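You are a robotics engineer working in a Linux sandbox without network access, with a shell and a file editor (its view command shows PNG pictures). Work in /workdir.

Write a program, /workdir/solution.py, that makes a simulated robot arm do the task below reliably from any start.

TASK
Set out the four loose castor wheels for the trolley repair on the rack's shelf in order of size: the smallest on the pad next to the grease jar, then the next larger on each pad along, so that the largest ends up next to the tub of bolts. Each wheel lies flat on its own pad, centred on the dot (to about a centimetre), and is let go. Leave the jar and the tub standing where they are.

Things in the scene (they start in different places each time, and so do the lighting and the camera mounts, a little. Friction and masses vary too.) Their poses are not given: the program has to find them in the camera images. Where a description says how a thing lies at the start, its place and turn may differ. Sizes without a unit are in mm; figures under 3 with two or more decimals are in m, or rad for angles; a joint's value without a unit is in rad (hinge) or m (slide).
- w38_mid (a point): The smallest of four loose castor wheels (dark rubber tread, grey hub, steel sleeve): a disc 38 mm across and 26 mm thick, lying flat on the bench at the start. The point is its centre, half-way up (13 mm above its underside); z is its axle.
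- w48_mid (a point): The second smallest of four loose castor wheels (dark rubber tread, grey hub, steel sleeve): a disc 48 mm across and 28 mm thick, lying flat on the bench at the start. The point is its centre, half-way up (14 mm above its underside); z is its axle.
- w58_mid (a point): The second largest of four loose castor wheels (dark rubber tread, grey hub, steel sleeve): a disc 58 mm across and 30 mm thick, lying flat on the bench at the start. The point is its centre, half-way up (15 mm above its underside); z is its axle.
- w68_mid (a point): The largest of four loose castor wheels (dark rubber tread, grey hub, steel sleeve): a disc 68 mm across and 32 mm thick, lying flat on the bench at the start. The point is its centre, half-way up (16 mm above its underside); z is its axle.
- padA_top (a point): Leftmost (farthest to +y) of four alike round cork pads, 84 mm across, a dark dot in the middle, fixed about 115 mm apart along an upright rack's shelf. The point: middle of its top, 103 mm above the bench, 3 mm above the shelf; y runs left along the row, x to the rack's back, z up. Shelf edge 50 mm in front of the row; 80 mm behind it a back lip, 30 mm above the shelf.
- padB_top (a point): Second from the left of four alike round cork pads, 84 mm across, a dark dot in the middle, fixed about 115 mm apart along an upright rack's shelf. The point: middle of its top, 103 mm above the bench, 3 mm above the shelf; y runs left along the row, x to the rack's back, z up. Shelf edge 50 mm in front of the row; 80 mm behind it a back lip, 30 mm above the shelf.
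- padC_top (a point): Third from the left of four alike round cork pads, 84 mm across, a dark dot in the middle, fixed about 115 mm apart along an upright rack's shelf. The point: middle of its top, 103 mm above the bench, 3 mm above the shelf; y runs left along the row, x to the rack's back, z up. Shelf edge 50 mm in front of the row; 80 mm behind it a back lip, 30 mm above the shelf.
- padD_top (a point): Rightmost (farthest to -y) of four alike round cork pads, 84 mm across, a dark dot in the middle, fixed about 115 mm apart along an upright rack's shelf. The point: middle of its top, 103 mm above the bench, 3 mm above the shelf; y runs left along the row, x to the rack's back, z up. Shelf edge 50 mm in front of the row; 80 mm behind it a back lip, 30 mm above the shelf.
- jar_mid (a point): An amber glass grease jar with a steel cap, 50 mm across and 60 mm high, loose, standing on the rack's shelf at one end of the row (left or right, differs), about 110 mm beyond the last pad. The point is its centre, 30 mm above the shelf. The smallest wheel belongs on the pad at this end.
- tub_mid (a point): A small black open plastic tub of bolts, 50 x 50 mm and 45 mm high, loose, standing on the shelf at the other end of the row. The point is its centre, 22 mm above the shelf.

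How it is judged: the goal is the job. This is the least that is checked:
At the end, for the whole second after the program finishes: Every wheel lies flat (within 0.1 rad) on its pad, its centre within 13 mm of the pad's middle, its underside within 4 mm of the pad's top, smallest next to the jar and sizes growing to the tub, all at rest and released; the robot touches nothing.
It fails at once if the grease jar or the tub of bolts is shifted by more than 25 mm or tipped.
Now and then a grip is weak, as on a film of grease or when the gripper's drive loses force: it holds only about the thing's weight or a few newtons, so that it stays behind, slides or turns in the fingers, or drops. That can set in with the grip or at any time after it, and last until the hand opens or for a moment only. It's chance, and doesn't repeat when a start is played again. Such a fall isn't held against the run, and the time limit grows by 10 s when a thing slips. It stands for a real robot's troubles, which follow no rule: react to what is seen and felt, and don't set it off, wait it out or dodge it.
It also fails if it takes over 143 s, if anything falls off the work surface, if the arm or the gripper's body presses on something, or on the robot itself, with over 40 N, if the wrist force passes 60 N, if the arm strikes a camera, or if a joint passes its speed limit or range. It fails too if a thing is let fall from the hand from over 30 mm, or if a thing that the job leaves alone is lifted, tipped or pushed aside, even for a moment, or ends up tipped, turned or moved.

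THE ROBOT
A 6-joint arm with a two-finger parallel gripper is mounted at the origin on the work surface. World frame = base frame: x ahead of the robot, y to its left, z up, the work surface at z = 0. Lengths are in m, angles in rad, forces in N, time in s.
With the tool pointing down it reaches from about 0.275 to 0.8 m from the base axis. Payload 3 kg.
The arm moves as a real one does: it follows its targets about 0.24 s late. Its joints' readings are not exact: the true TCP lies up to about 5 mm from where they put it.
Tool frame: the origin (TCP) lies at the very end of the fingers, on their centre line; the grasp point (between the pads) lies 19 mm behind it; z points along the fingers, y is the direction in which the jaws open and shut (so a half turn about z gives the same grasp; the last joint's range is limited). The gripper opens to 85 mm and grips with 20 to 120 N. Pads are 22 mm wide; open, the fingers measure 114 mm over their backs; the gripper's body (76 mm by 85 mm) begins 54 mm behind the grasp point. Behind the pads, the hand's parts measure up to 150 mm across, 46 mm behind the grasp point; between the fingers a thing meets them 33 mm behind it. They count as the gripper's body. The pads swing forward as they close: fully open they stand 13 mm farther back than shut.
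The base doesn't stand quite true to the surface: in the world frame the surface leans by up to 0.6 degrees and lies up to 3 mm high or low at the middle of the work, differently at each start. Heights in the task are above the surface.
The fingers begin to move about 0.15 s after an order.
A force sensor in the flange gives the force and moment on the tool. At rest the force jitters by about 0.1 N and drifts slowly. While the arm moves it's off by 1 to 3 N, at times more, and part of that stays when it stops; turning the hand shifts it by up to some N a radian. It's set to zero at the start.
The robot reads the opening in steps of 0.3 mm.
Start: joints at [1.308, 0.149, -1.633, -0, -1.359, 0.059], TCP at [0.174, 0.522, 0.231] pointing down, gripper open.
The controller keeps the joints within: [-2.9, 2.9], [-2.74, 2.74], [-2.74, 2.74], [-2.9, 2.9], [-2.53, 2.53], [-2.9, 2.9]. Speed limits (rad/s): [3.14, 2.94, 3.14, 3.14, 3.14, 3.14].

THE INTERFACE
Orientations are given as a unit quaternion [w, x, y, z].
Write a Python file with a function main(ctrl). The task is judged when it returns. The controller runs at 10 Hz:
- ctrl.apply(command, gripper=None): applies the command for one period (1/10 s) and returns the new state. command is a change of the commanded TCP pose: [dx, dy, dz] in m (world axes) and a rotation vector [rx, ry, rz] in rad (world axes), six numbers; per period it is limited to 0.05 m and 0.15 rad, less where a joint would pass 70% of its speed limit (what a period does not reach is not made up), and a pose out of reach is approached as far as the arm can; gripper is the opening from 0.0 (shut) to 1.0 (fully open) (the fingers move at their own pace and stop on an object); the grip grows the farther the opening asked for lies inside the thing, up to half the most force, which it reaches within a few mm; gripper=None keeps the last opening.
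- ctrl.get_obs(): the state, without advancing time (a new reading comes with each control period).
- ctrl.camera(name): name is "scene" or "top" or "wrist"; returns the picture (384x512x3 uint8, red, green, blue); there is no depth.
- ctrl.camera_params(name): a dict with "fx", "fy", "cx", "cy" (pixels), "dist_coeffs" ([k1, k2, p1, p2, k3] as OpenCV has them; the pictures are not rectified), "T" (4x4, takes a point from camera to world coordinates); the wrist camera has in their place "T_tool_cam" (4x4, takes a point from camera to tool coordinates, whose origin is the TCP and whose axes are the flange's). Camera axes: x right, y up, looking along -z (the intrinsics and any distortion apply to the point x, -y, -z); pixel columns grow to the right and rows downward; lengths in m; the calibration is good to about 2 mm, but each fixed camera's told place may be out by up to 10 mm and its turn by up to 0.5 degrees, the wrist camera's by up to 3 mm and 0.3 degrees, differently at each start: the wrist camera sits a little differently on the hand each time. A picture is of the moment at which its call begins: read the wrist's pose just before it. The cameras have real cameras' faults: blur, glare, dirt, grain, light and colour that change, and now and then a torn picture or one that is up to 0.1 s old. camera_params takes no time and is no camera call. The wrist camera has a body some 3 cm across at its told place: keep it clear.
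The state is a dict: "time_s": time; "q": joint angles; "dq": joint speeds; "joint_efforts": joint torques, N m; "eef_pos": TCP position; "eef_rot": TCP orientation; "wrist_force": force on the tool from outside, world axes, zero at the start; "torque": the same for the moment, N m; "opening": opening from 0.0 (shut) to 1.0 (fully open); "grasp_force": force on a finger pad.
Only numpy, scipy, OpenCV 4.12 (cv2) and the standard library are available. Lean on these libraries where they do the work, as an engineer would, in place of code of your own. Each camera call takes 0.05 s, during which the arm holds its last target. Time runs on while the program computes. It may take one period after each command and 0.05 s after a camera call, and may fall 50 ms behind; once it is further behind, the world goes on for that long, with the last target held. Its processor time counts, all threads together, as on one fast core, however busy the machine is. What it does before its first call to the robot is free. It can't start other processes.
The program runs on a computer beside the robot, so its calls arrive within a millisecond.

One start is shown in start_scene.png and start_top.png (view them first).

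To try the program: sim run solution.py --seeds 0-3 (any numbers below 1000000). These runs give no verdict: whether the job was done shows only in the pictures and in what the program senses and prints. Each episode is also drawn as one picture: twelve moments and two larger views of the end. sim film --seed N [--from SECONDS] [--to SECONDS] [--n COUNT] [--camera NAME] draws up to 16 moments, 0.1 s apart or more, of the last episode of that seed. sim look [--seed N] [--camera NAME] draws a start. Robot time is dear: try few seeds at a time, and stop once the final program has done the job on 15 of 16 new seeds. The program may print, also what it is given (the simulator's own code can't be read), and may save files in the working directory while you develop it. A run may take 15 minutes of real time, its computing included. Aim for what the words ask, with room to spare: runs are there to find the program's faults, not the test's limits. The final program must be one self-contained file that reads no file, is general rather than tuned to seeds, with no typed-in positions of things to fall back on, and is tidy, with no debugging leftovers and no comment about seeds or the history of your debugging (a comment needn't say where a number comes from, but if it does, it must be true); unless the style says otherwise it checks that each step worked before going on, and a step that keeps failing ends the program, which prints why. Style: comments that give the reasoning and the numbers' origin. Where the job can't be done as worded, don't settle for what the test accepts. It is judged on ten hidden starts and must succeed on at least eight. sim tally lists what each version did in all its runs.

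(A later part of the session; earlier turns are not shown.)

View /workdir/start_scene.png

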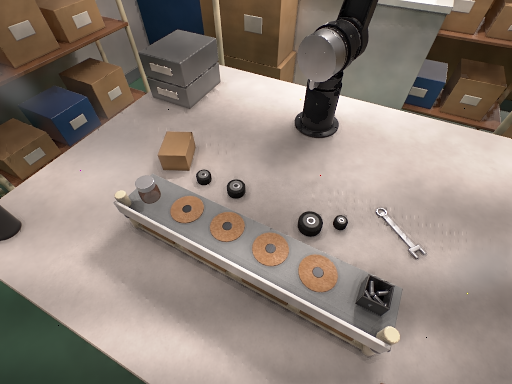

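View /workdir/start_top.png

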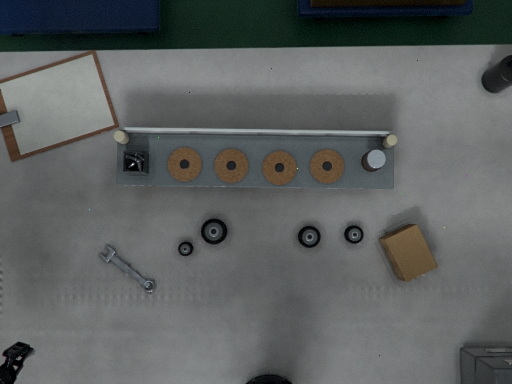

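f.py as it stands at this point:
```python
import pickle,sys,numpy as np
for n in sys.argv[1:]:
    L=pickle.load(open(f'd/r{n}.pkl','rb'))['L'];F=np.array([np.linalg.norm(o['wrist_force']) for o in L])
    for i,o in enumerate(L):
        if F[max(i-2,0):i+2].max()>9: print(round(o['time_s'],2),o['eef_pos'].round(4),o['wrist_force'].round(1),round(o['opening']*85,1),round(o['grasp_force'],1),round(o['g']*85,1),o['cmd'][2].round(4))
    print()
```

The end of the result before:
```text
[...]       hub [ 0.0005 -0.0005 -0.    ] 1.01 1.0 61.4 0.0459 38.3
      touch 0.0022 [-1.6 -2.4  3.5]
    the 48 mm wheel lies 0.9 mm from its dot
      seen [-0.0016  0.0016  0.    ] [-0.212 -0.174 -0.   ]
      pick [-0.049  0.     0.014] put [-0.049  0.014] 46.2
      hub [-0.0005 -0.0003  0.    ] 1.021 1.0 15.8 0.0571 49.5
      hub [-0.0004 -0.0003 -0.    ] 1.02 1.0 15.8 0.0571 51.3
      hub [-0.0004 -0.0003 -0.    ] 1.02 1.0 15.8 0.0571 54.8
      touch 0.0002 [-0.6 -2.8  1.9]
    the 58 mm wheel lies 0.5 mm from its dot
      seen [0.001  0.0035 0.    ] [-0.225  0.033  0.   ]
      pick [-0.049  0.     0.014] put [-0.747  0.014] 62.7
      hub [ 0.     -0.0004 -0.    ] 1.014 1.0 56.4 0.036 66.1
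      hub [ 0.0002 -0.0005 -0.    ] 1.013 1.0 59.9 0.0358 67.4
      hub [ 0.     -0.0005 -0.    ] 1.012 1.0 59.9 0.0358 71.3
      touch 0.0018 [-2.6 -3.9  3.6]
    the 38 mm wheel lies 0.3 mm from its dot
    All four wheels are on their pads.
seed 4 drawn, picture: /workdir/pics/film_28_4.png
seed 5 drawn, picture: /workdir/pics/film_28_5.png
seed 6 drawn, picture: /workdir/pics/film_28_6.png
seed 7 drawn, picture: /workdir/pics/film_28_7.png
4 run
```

```bash
cd /workdir; python3 f.py 42210 17243 | head -70
python3 -c "
import pickle,cv2,numpy as np
ims=[]
for n,ks in ((14857,(18,21,24,33,36,42,45,48,54,63,66,72)),(42210,(18,21,63,66,69,72)),(86220,(21,36,63,66,69,72))):
  I=pickle.load(open(f'd/r{n}.pkl','rb'))['I'];ims+=[cv2.resize(I[k][2][140:360,200:420],None,fx=1.5,fy=1.5) for k in ks]
cv2.imwrite('d/w.png',np.vstack([np.hstack(ims[i:i+6]) for i in (0,6,12,18)])[:,:,::-1])"
```

View /workdir/d/w.png

```text
30.6 [ 0.4682 -0.067  -0.0034] [ 3.1 -1.8  0.9] 68.0 0.1 66.6 0.0004
30.7 [ 0.4683 -0.067  -0.0033] [ 0.4 -1.1 20.6] 67.0 25.4 65.2 0.0004
30.8 [ 0.4684 -0.0671 -0.0031] [-5.5 -0.3 44.1] 66.5 56.8 63.8 0.0004
30.9 [ 0.4683 -0.067  -0.0031] [-5.3 -0.  44. ] 66.5 56.8 62.4 0.0004
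31.0 [ 0.4684 -0.067  -0.0031] [-5.3  0.1 44.1] 66.5 56.8 61.0 0.0004
31.1 [ 0.4684 -0.067  -0.0031] [-5.4  0.2 43.9] 66.5 56.8 61.0 0.0
31.2 [ 0.4683 -0.067  -0.0031] [-2.2 -0.4 41.6] 66.5 56.7 61.0 0.0
31.3 [ 0.4683 -0.0671 -0.0031] [-2.2 -0.4 41.7] 66.5 56.7 61.0 0.0
31.55 [ 0.4683 -0.067  -0.0031] [-2.4 -0.5 41.7] 66.5 56.7 61.0 0.0024
31.65 [ 0.4683 -0.067  -0.003 ] [ 2.9 -1.7 28.5] 66.5 58.9 61.0 0.0048
31.75 [ 0.4676 -0.067  -0.0025] [ 3.6 -2.  -1.8] 66.2 67.0 61.0 0.0024
31.85 [ 4.661e-01 -6.690e-02 -1.000e-04] [ 3.3 -1.9 -1.6] 66.2 67.0 61.0 0.0
47.85 [ 0.4411  0.0704 -0.0006] [ 3.2 -1.   0.8] 58.1 0.1 56.6 0.0004
47.95 [ 4.412e-01  7.040e-02 -4.000e-04] [ 0.8 -2.2 19.3] 57.1 24.8 55.2 0.0004
48.05 [ 4.412e-01  7.040e-02 -3.000e-04] [-4.6 -2.8 40.5] 56.6 55.5 53.8 0.0004
48.15 [ 4.413e-01  7.040e-02 -3.000e-04] [-4.7 -2.4 40.8] 56.6 55.5 52.4 0.0004
48.25 [ 4.412e-01  7.040e-02 -3.000e-04] [-4.7 -2.3 40.8] 56.6 55.5 51.0 0.0004
48.35 [ 4.413e-01  7.040e-02 -3.000e-04] [-4.7 -2.5 40.9] 56.6 55.5 51.0 0.0
48.45 [ 4.413e-01  7.040e-02 -3.000e-04] [-4.6 -2.5 40.7] 56.6 55.5 51.0 0.0
48.55 [ 4.413e-01  7.040e-02 -3.000e-04] [-2.  -2.  38.2] 56.6 55.5 51.0 0.0
48.8 [ 4.412e-01  7.040e-02 -3.000e-04] [-1.9 -1.9 38.3] 56.6 55.5 51.0 0.0024
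48.9 [ 4.412e-01  7.040e-02 -2.000e-04] [ 3.5 -1.9 22.3] 56.3 58.9 51.0 0.0048
49.0 [0.4403 0.0702 0.0005] [ 2.4 -1.7 -1.6] 56.3 63.8 51.0 0.0024
49.1 [0.4389 0.0699 0.0032] [ 2.6 -1.6 -1.9] 56.3 63.8 51.0 0.0
66.9 [0.4015 0.2223 0.0033] [ 2.9 -1.2  0.4] 38.1 0.0 36.6 0.0004
67.0 [0.4015 0.2223 0.0034] [ 1.3 -2.2 12.9] 37.1 23.0 35.2 0.0004
67.1 [0.4015 0.2223 0.0035] [-3.  -4.2 29.2] 36.3 53.7 33.8 0.0004
67.2 [0.4015 0.2223 0.0035] [-3.4 -4.4 31. ] 36.3 56.5 32.4 0.0004
67.3 [0.4016 0.2223 0.0035] [-3.4 -4.6 31.2] 36.3 56.5 31.0 0.0004
67.4 [0.4016 0.2223 0.0035] [-3.3 -4.3 31.2] 36.3 56.5 31.0 0.0
67.5 [0.4016 0.2223 0.0035] [-3.5 -4.4 31. ] 36.3 56.5 31.0 0.0
67.6 [0.4015 0.2223 0.0035] [-3.5 -4.4 31.2] 36.3 56.5 31.0 0.0
67.85 [0.4015 0.2223 0.0035] [-1.  -2.8 29. ] 36.3 56.7 31.0 0.0024
67.95 [0.4015 0.2223 0.0035] [ 2.7 -0.8 24.5] 36.3 57.2 31.0 0.0048
68.05 [0.4009 0.2219 0.0042] [ 2.5 -1.6 -0.6] 36.0 59.9 31.0 0.0024
68.15 [0.3997 0.2211 0.0068] [ 2.5 -1.5 -1.2] 36.0 59.9 31.0 0.0

15.04 [0.4983 0.2199 0.0042] [-0.8 -3.9  0.9] 68.0 0.3 66.6 0.0004
15.14 [0.4984 0.22   0.0044] [-3.4 -4.2 18.1] 67.0 24.1 65.2 0.0004
15.24 [0.4985 0.22   0.0046] [-10.   -6.9  41.2] 66.5 56.4 63.8 0.0004
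15.34 [0.4985 0.22   0.0045] [-9.9 -6.8 41.4] 66.5 56.4 62.4 0.0004
15.44 [0.4985 0.22   0.0045] [-9.8 -6.8 41.4] 66.5 56.4 61.0 0.0004
15.54 [0.4985 0.22   0.0046] [-10.   -6.7  41.6] 66.5 56.4 61.0 0.0
15.64 [0.4984 0.22   0.0045] [-7.6 -5.9 39.6] 66.5 56.3 61.0 0.0
15.74 [0.4984 0.22   0.0046] [-7.5 -5.5 39.4] 66.5 56.3 61.0 0.0
15.99 [0.4985 0.22   0.0046] [-7.2 -5.5 39.6] 66.5 56.3 61.0 0.0024
16.09 [0.4984 0.22   0.0046] [-2.8 -3.8 33.7] 66.5 57.4 61.0 0.0048
16.19 [0.4981 0.2198 0.0049] [-0.5 -2.1 -2.7] 66.2 67.0 61.0 0.0024
16.29 [0.4965 0.219  0.0066] [-0.7 -2.3 -2.5] 66.2 67.0 61.0 0.0
32.19 [ 0.4828 -0.0541  0.0061] [-0.8 -2.5  0.7] 48.0 0.1 46.6 0.0004
32.29 [ 0.4829 -0.054   0.0062] [-3.5 -2.  15.1] 47.0 22.0 45.2 0.0004
32.39 [ 0.4829 -0.0541  0.0063] [-9.1 -0.9 34.5] 46.4 52.9 43.8 0.0004
32.49 [ 0.4829 -0.054   0.0063] [-9.7 -0.6 36.8] 46.2 55.8 42.4 0.0004
32.59 [ 0.4829 -0.0541  0.0063] [-9.8 -0.7 36.6] 46.2 55.8 41.0 0.0004
32.69 [ 0.4829 -0.0541  0.0063] [-10.2  -0.7  36.5] 46.2 55.8 41.0 0.0
32.79 [ 0.4828 -0.0541  0.0063] [-6.8 -1.2 34.2] 46.2 56.0 41.0 0.0
32.89 [ 0.4828 -0.0541  0.0063] [-7.  -0.9 34.4] 46.2 56.0 41.0 0.0
33.14 [ 0.4828 -0.0541  0.0063] [-6.9 -1.1 34.6] 46.2 56.0 41.0 0.0024
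33.24 [ 0.4829 -0.054   0.0064] [-1.9 -1.5 28.5] 46.2 56.9 41.0 0.0048
33.34 [ 0.4822 -0.054   0.0069] [ 0.2 -2.3 -0.1] 45.9 61.4 41.0 0.0024
33.44 [ 0.4807 -0.0539  0.0092] [-0.1 -2.4 -1.1] 45.9 61.4 41.0 0.0
48.84 [ 0.4312 -0.1853  0.0023] [-0.6 -1.1  0.7] 58.1 0.3 56.6 0.0004
48.94 [ 0.4313 -0.1853  0.0024] [-2.4 -1.3 16.8] 57.1 23.3 55.2 0.0004
49.04 [ 0.4314 -0.1854  0.0026] [-8.6  1.9 40.2] 56.3 55.1 53.8 0.0004
49.14 [ 0.4313 -0.1854  0.0025] [-8.6  1.9 40.3] 56.3 55.1 52.4 0.0004
49.24 [ 0.4312 -0.1853  0.0023] [ 0.2 -1.8 -0.5] 56.9 27.8 51.0 0.0004
49.34 [ 0.4313 -0.1853  0.0023] [ 0.2 -2.1 -1. ] 57.1 16.0 51.0 0.0
65.39 [0.428  0.0222 0.0078] [-0.4 -2.5  0.5] 38.1 0.1 36.6 0.0004
65.49 [0.4281 0.0222 0.0078] [-2.6 -2.8 13.1] 37.1 20.8 35.2 0.0004
65.59 [0.4281 0.0223 0.0079] [-7.  -2.6 30. ] 36.3 49.3 33.8 0.0004
```

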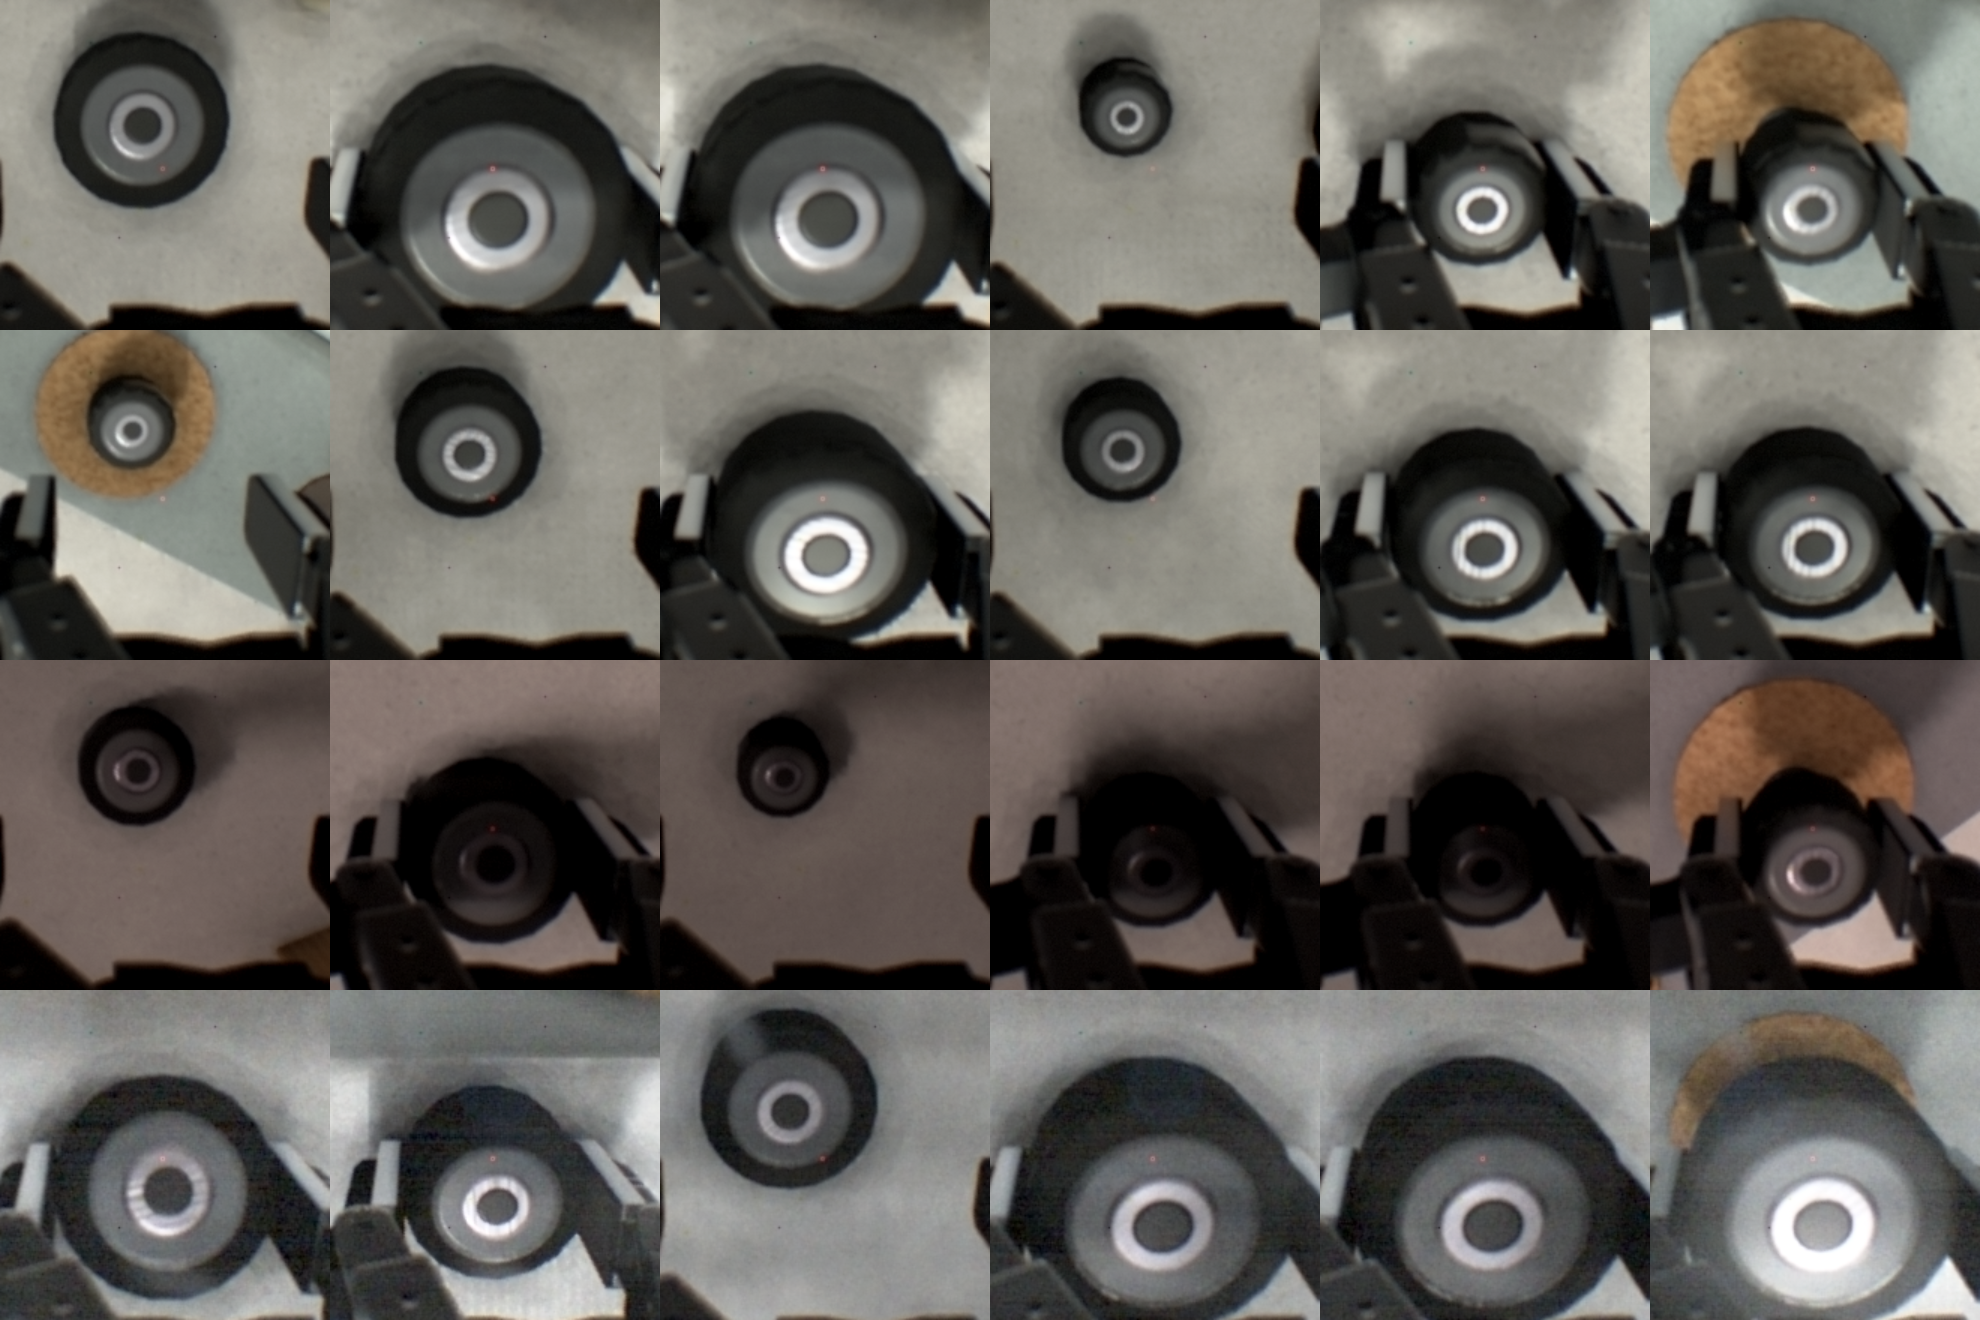

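```bash
cd /workdir; python3 -c "
import pickle,numpy as np
L=pickle.load(open('d/r17243.pkl','rb'))['L'];c=None
z=np.cumsum([o['cmd'][:3] for o in L],0)+L[0]['eef_pos']
for o,k in zip(L,z):
  if 13<o['time_s']<17 or 21.5<o['time_s']<25.5: print(round(o['time_s'],2),(o['eef_pos']*1e3).round(1),(k*1e3).round(1),o['wrist_force'].round(1),round(o['opening']*85,1),round(o['grasp_force'],1))"
```

```text
13.04 [496.7 218.7  65.1] [498.1 219.9  59.6] [-0.6 -2.5  0.2] 85.0 0.0
13.14 [497.2 219.3  62.7] [498.1 219.9  54.8] [-0.8 -2.7  0.5] 85.0 0.0
13.24 [498.2 219.8  60.2] [498.1 219.9  48.6] [-0.3 -2.4  0.4] 85.0 0.0
13.34 [499.4 220.5  56.7] [498.1 219.9  41.3] [ 0.  -3.   0.3] 85.0 0.0
13.44 [499.4 220.5  50.8] [498.1 219.9  33.6] [-0.1 -2.8  0.8] 85.0 0.0
13.54 [498.8 220.2  43.5] [498.1 219.9  25.8] [-0.2 -3.  -0.8] 85.0 0.0
13.64 [498.5 220.1  36. ] [498.1 219.9  18.6] [-0.8 -2.6  0.3] 85.0 0.0
13.74 [498.4 220.   28.4] [498.1 219.9  12.4] [-0.3 -3.3 -0.1] 85.0 0.0
13.84 [498.3 219.9  21.4] [498.1 219.9   7.6] [-0.8 -2.6  0. ] 85.0 0.0
13.94 [498.2 219.9  15.2] [498.1 219.9   4.6] [-0.5 -2.6 -0.3] 85.0 0.0
14.04 [498.2 219.9  10.3] [498.1 219.9   3.6] [-0.4 -2.8 -0.2] 85.0 0.0
14.14 [498.2 219.9   7.1] [498.1 219.9   3.6] [-0.8 -2.9  0.1] 85.0 0.0
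14.24 [498.2 219.9   5.5] [498.1 219.9   3.6] [-1.4 -2.9  0.6] 85.0 0.0
14.34 [498.3 219.9   4.8] [498.1 219.9   3.6] [-0.8 -3.1  0.6] 85.0 0.0
14.44 [498.4 220.    4.6] [498.1 219.9   3.6] [-0.8 -3.2  0.3] 85.0 0.0
14.54 [498.4 220.    4.4] [498.1 219.9   3.6] [-0.9 -3.   0.4] 85.0 0.0
14.64 [498.4 219.9   4.4] [498.1 219.9   3.6] [-0.9 -3.   0.1] 79.4 0.0
14.74 [498.4 220.    4.3] [498.1 219.9   3.6] [-1.  -3.1  0.1] 69.0 0.0
14.84 [498.3 219.9   4.2] [498.1 219.9   3.6] [-0.8 -3.2  0.1] 69.0 0.0
14.94 [498.3 219.9   4.2] [498.1 219.9   4. ] [-0.7 -3.3  0.2] 69.0 0.0
15.04 [498.3 219.9   4.2] [498.1 219.9   4.4] [-0.8 -3.9  0.9] 68.0 0.3
15.14 [498.4 220.    4.4] [498.1 219.9   4.8] [-3.4 -4.2 18.1] 67.0 24.1
15.24 [498.5 220.    4.6] [498.1 219.9   5.2] [-10.   -6.9  41.2] 66.5 56.4
15.34 [498.5 220.    4.5] [498.1 219.9   5.6] [-9.9 -6.8 41.4] 66.5 56.4
15.44 [498.5 220.    4.5] [498.1 219.9   6. ] [-9.8 -6.8 41.4] 66.5 56.4
15.54 [498.5 220.    4.6] [498.1 219.9   6. ] [-10.   -6.7  41.6] 66.5 56.4
15.64 [498.4 220.    4.5] [498.1 219.9   6. ] [-7.6 -5.9 39.6] 66.5 56.3
15.74 [498.4 220.    4.6] [498.1 219.9   6. ] [-7.5 -5.5 39.4] 66.5 56.3
15.99 [498.5 220.    4.6] [498.1 219.9   8.4] [-7.2 -5.5 39.6] 66.5 56.3
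16.09 [498.4 220.    4.6] [498.1 219.9  13.2] [-2.8 -3.8 33.7] 66.5 57.4
16.19 [498.1 219.8   4.9] [498.1 219.9  15.6] [-0.5 -2.1 -2.7] 66.2 67.0
16.29 [496.5 219.    6.6] [498.1 219.9  15.6] [-0.7 -2.3 -2.5] 66.2 67.0
16.39 [496.4 219.   10.1] [498.1 219.9  15.6] [-0.2 -2.7 -1.5] 66.2 67.0
16.49 [496.7 219.1  12.7] [498.1 219.9  15.6] [-0.3 -2.5 -1.7] 66.2 67.0
16.59 [496.8 219.1  13.9] [498.1 219.9  15.6] [-0.7 -2.2 -1.8] 66.2 67.0
16.69 [496.7 219.1  14.4] [498.1 219.9  15.6] [-0.4 -2.4 -2.3] 66.2 67.0
16.79 [496.7 219.1  14.6] [498.1 219.9  15.6] [-0.4 -2.4 -2.3] 66.2 67.0
21.54 [ 644.6 -193.9  125.8] [ 645.4 -193.3  125. ] [-0.4 -2.3 -1.8] 66.2 67.0
21.64 [ 645.  -193.3  125.7] [ 645.4 -193.3  125. ] [-0.7 -2.3 -2. ] 66.2 67.0
21.74 [ 645.3 -193.1  125.7] [ 645.4 -193.3  125. ] [-0.5 -2.4 -1.9] 66.2 67.0
21.84 [ 645.4 -193.1  125.7] [ 645.4 -193.3  125. ] [-0.3 -2.6 -1.9] 66.2 67.0
22.09 [ 645.4 -193.1  125.6] [ 645.4 -193.3  124.2] [-0.3 -2.3 -1.9] 66.2 67.0
22.19 [ 645.4 -193.   125.4] [ 645.4 -193.4  122. ] [-0.5 -2.3 -1.9] 66.2 67.0
22.29 [ 645.3 -193.   124.9] [ 645.3 -193.5  118.8] [-0.3 -2.9 -1.7] 66.2 67.0
22.39 [ 645.  -193.   123.8] [ 645.3 -193.5  115.2] [-0.4 -2.8 -1.1] 66.2 67.0
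22.49 [ 646.6 -193.3  122.1] [ 645.3 -193.6  112. ] [-0.3 -2.8 -1.7] 66.2 67.0
22.59 [ 647.7 -193.6  119.6] [ 645.2 -193.7  109.8] [-0.4 -2.5 -0.8] 66.2 67.0
22.69 [ 646.7 -193.4  115.5] [ 645.2 -193.7  109. ] [ 0.5 -2.  -1.9] 66.2 67.0
22.79 [ 645.9 -193.2  112.4] [ 645.2 -193.7  109. ] [-0.3 -2.5 -1.3] 66.2 67.0
22.89 [ 645.7 -193.1  110.8] [ 645.2 -193.7  109. ] [-0.4 -2.  -1. ] 66.2 67.0
22.99 [ 645.6 -193.1  110.3] [ 645.2 -193.7  109. ] [-0.5 -2.8 -0.9] 66.2 67.0
23.09 [ 645.6 -193.1  110.1] [ 645.2 -193.7  109. ] [-0.5 -2.5 -0.8] 66.2 67.0
23.19 [ 645.5 -193.   109.8] [ 645.2 -193.7  108.6] [-0.5 -2.3 -1.1] 66.2 67.0
23.29 [ 645.5 -193.1  109.7] [ 645.2 -193.7  108.2] [-0.4 -2.9 -1.4] 66.2 67.0
23.39 [ 645.4 -193.1  109.3] [ 645.2 -193.7  107.8] [-0.8 -2.6 -1.5] 66.2 67.0
23.49 [ 645.4 -193.1  108.9] [ 645.2 -193.7  107.4] [-1.  -2.4 -1.8] 66.2 67.0
23.59 [ 645.5 -193.1  108.5] [ 645.2 -193.7  107. ] [-0.7 -2.4 -1.9] 66.2 67.0
23.69 [ 645.4 -193.1  108.1] [ 645.2 -193.7  106.6] [-0.3 -2.4 -2.1] 66.2 67.0
23.79 [ 645.4 -193.   107.6] [ 645.2 -193.7  106.2] [-0.2 -2.4 -2. ] 66.2 67.0
23.89 [ 645.4 -193.1  107.3] [ 645.2 -193.7  105.8] [-0.1 -2.5 -2. ] 66.2 67.0
23.99 [ 645.4 -193.1  106.9] [ 645.2 -193.7  105.4] [-0.4 -2.4 -2.3] 66.2 67.0
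24.09 [ 645.5 -193.   106.5] [ 645.2 -193.7  105. ] [-0.6 -2.6 -2. ] 66.2 67.0
24.19 [ 645.5 -193.   106.1] [ 645.2 -193.7  104.6] [-0.1 -2.3 -1.9] 66.2 67.0
24.29 [ 645.4 -193.1  105.7] [ 645.2 -193.7  104.2] [-0.6 -2.1 -1.4] 66.2 67.0
24.39 [ 645.5 -193.1  105.5] [ 645.2 -193.7  103.8] [-1.4 -1.5  2.2] 66.2 67.2
24.49 [ 645.5 -193.1  105.5] [ 645.2 -193.7  104.8] [-1.5 -1.6  2. ] 66.2 67.2
24.59 [ 645.4 -193.1  105.5] [ 645.2 -193.7  104.8] [-1.5 -1.3  2.1] 66.2 67.2
24.69 [ 645.9 -193.2  105.6] [ 645.2 -193.7  104.8] [-0.4 -2.8  1.3] 71.8 0.0
24.79 [ 646.  -193.2  105.5] [ 645.2 -193.7  104.8] [-0.2 -2.5  0.6] 84.3 0.0
24.89 [ 645.9 -193.2  105.5] [ 645.2 -193.7  104.8] [-0.3 -2.5 -0. ] 85.0 0.0
24.99 [ 646.  -193.2  105.5] [ 645.2 -193.7  104.8] [-0.4 -2.7  0.6] 85.0 0.0
25.09 [ 646.  -193.2  105.5] [ 645.2 -193.7  107.8] [-0.4 -2.8  0.4] 85.0 0.0
25.19 [ 645.9 -193.2  105.5] [ 645.2 -193.7  116.1] [-0.4 -2.6  0.4] 85.0 0.0
25.29 [ 644.6 -192.8  105.5] [ 645.2 -193.7  128.1] [ 0.2 -2.5  0.6] 85.0 0.0
25.39 [ 640.7 -191.9  107.5] [ 645.2 -193.7  141.5] [-0.3 -3.1 -0.7] 85.0 0.0
25.49 [ 641.8 -192.2  119.4] [ 645.2 -193.7  153.5] [-0.5 -2.7 -1.2] 85.0 0.0
```

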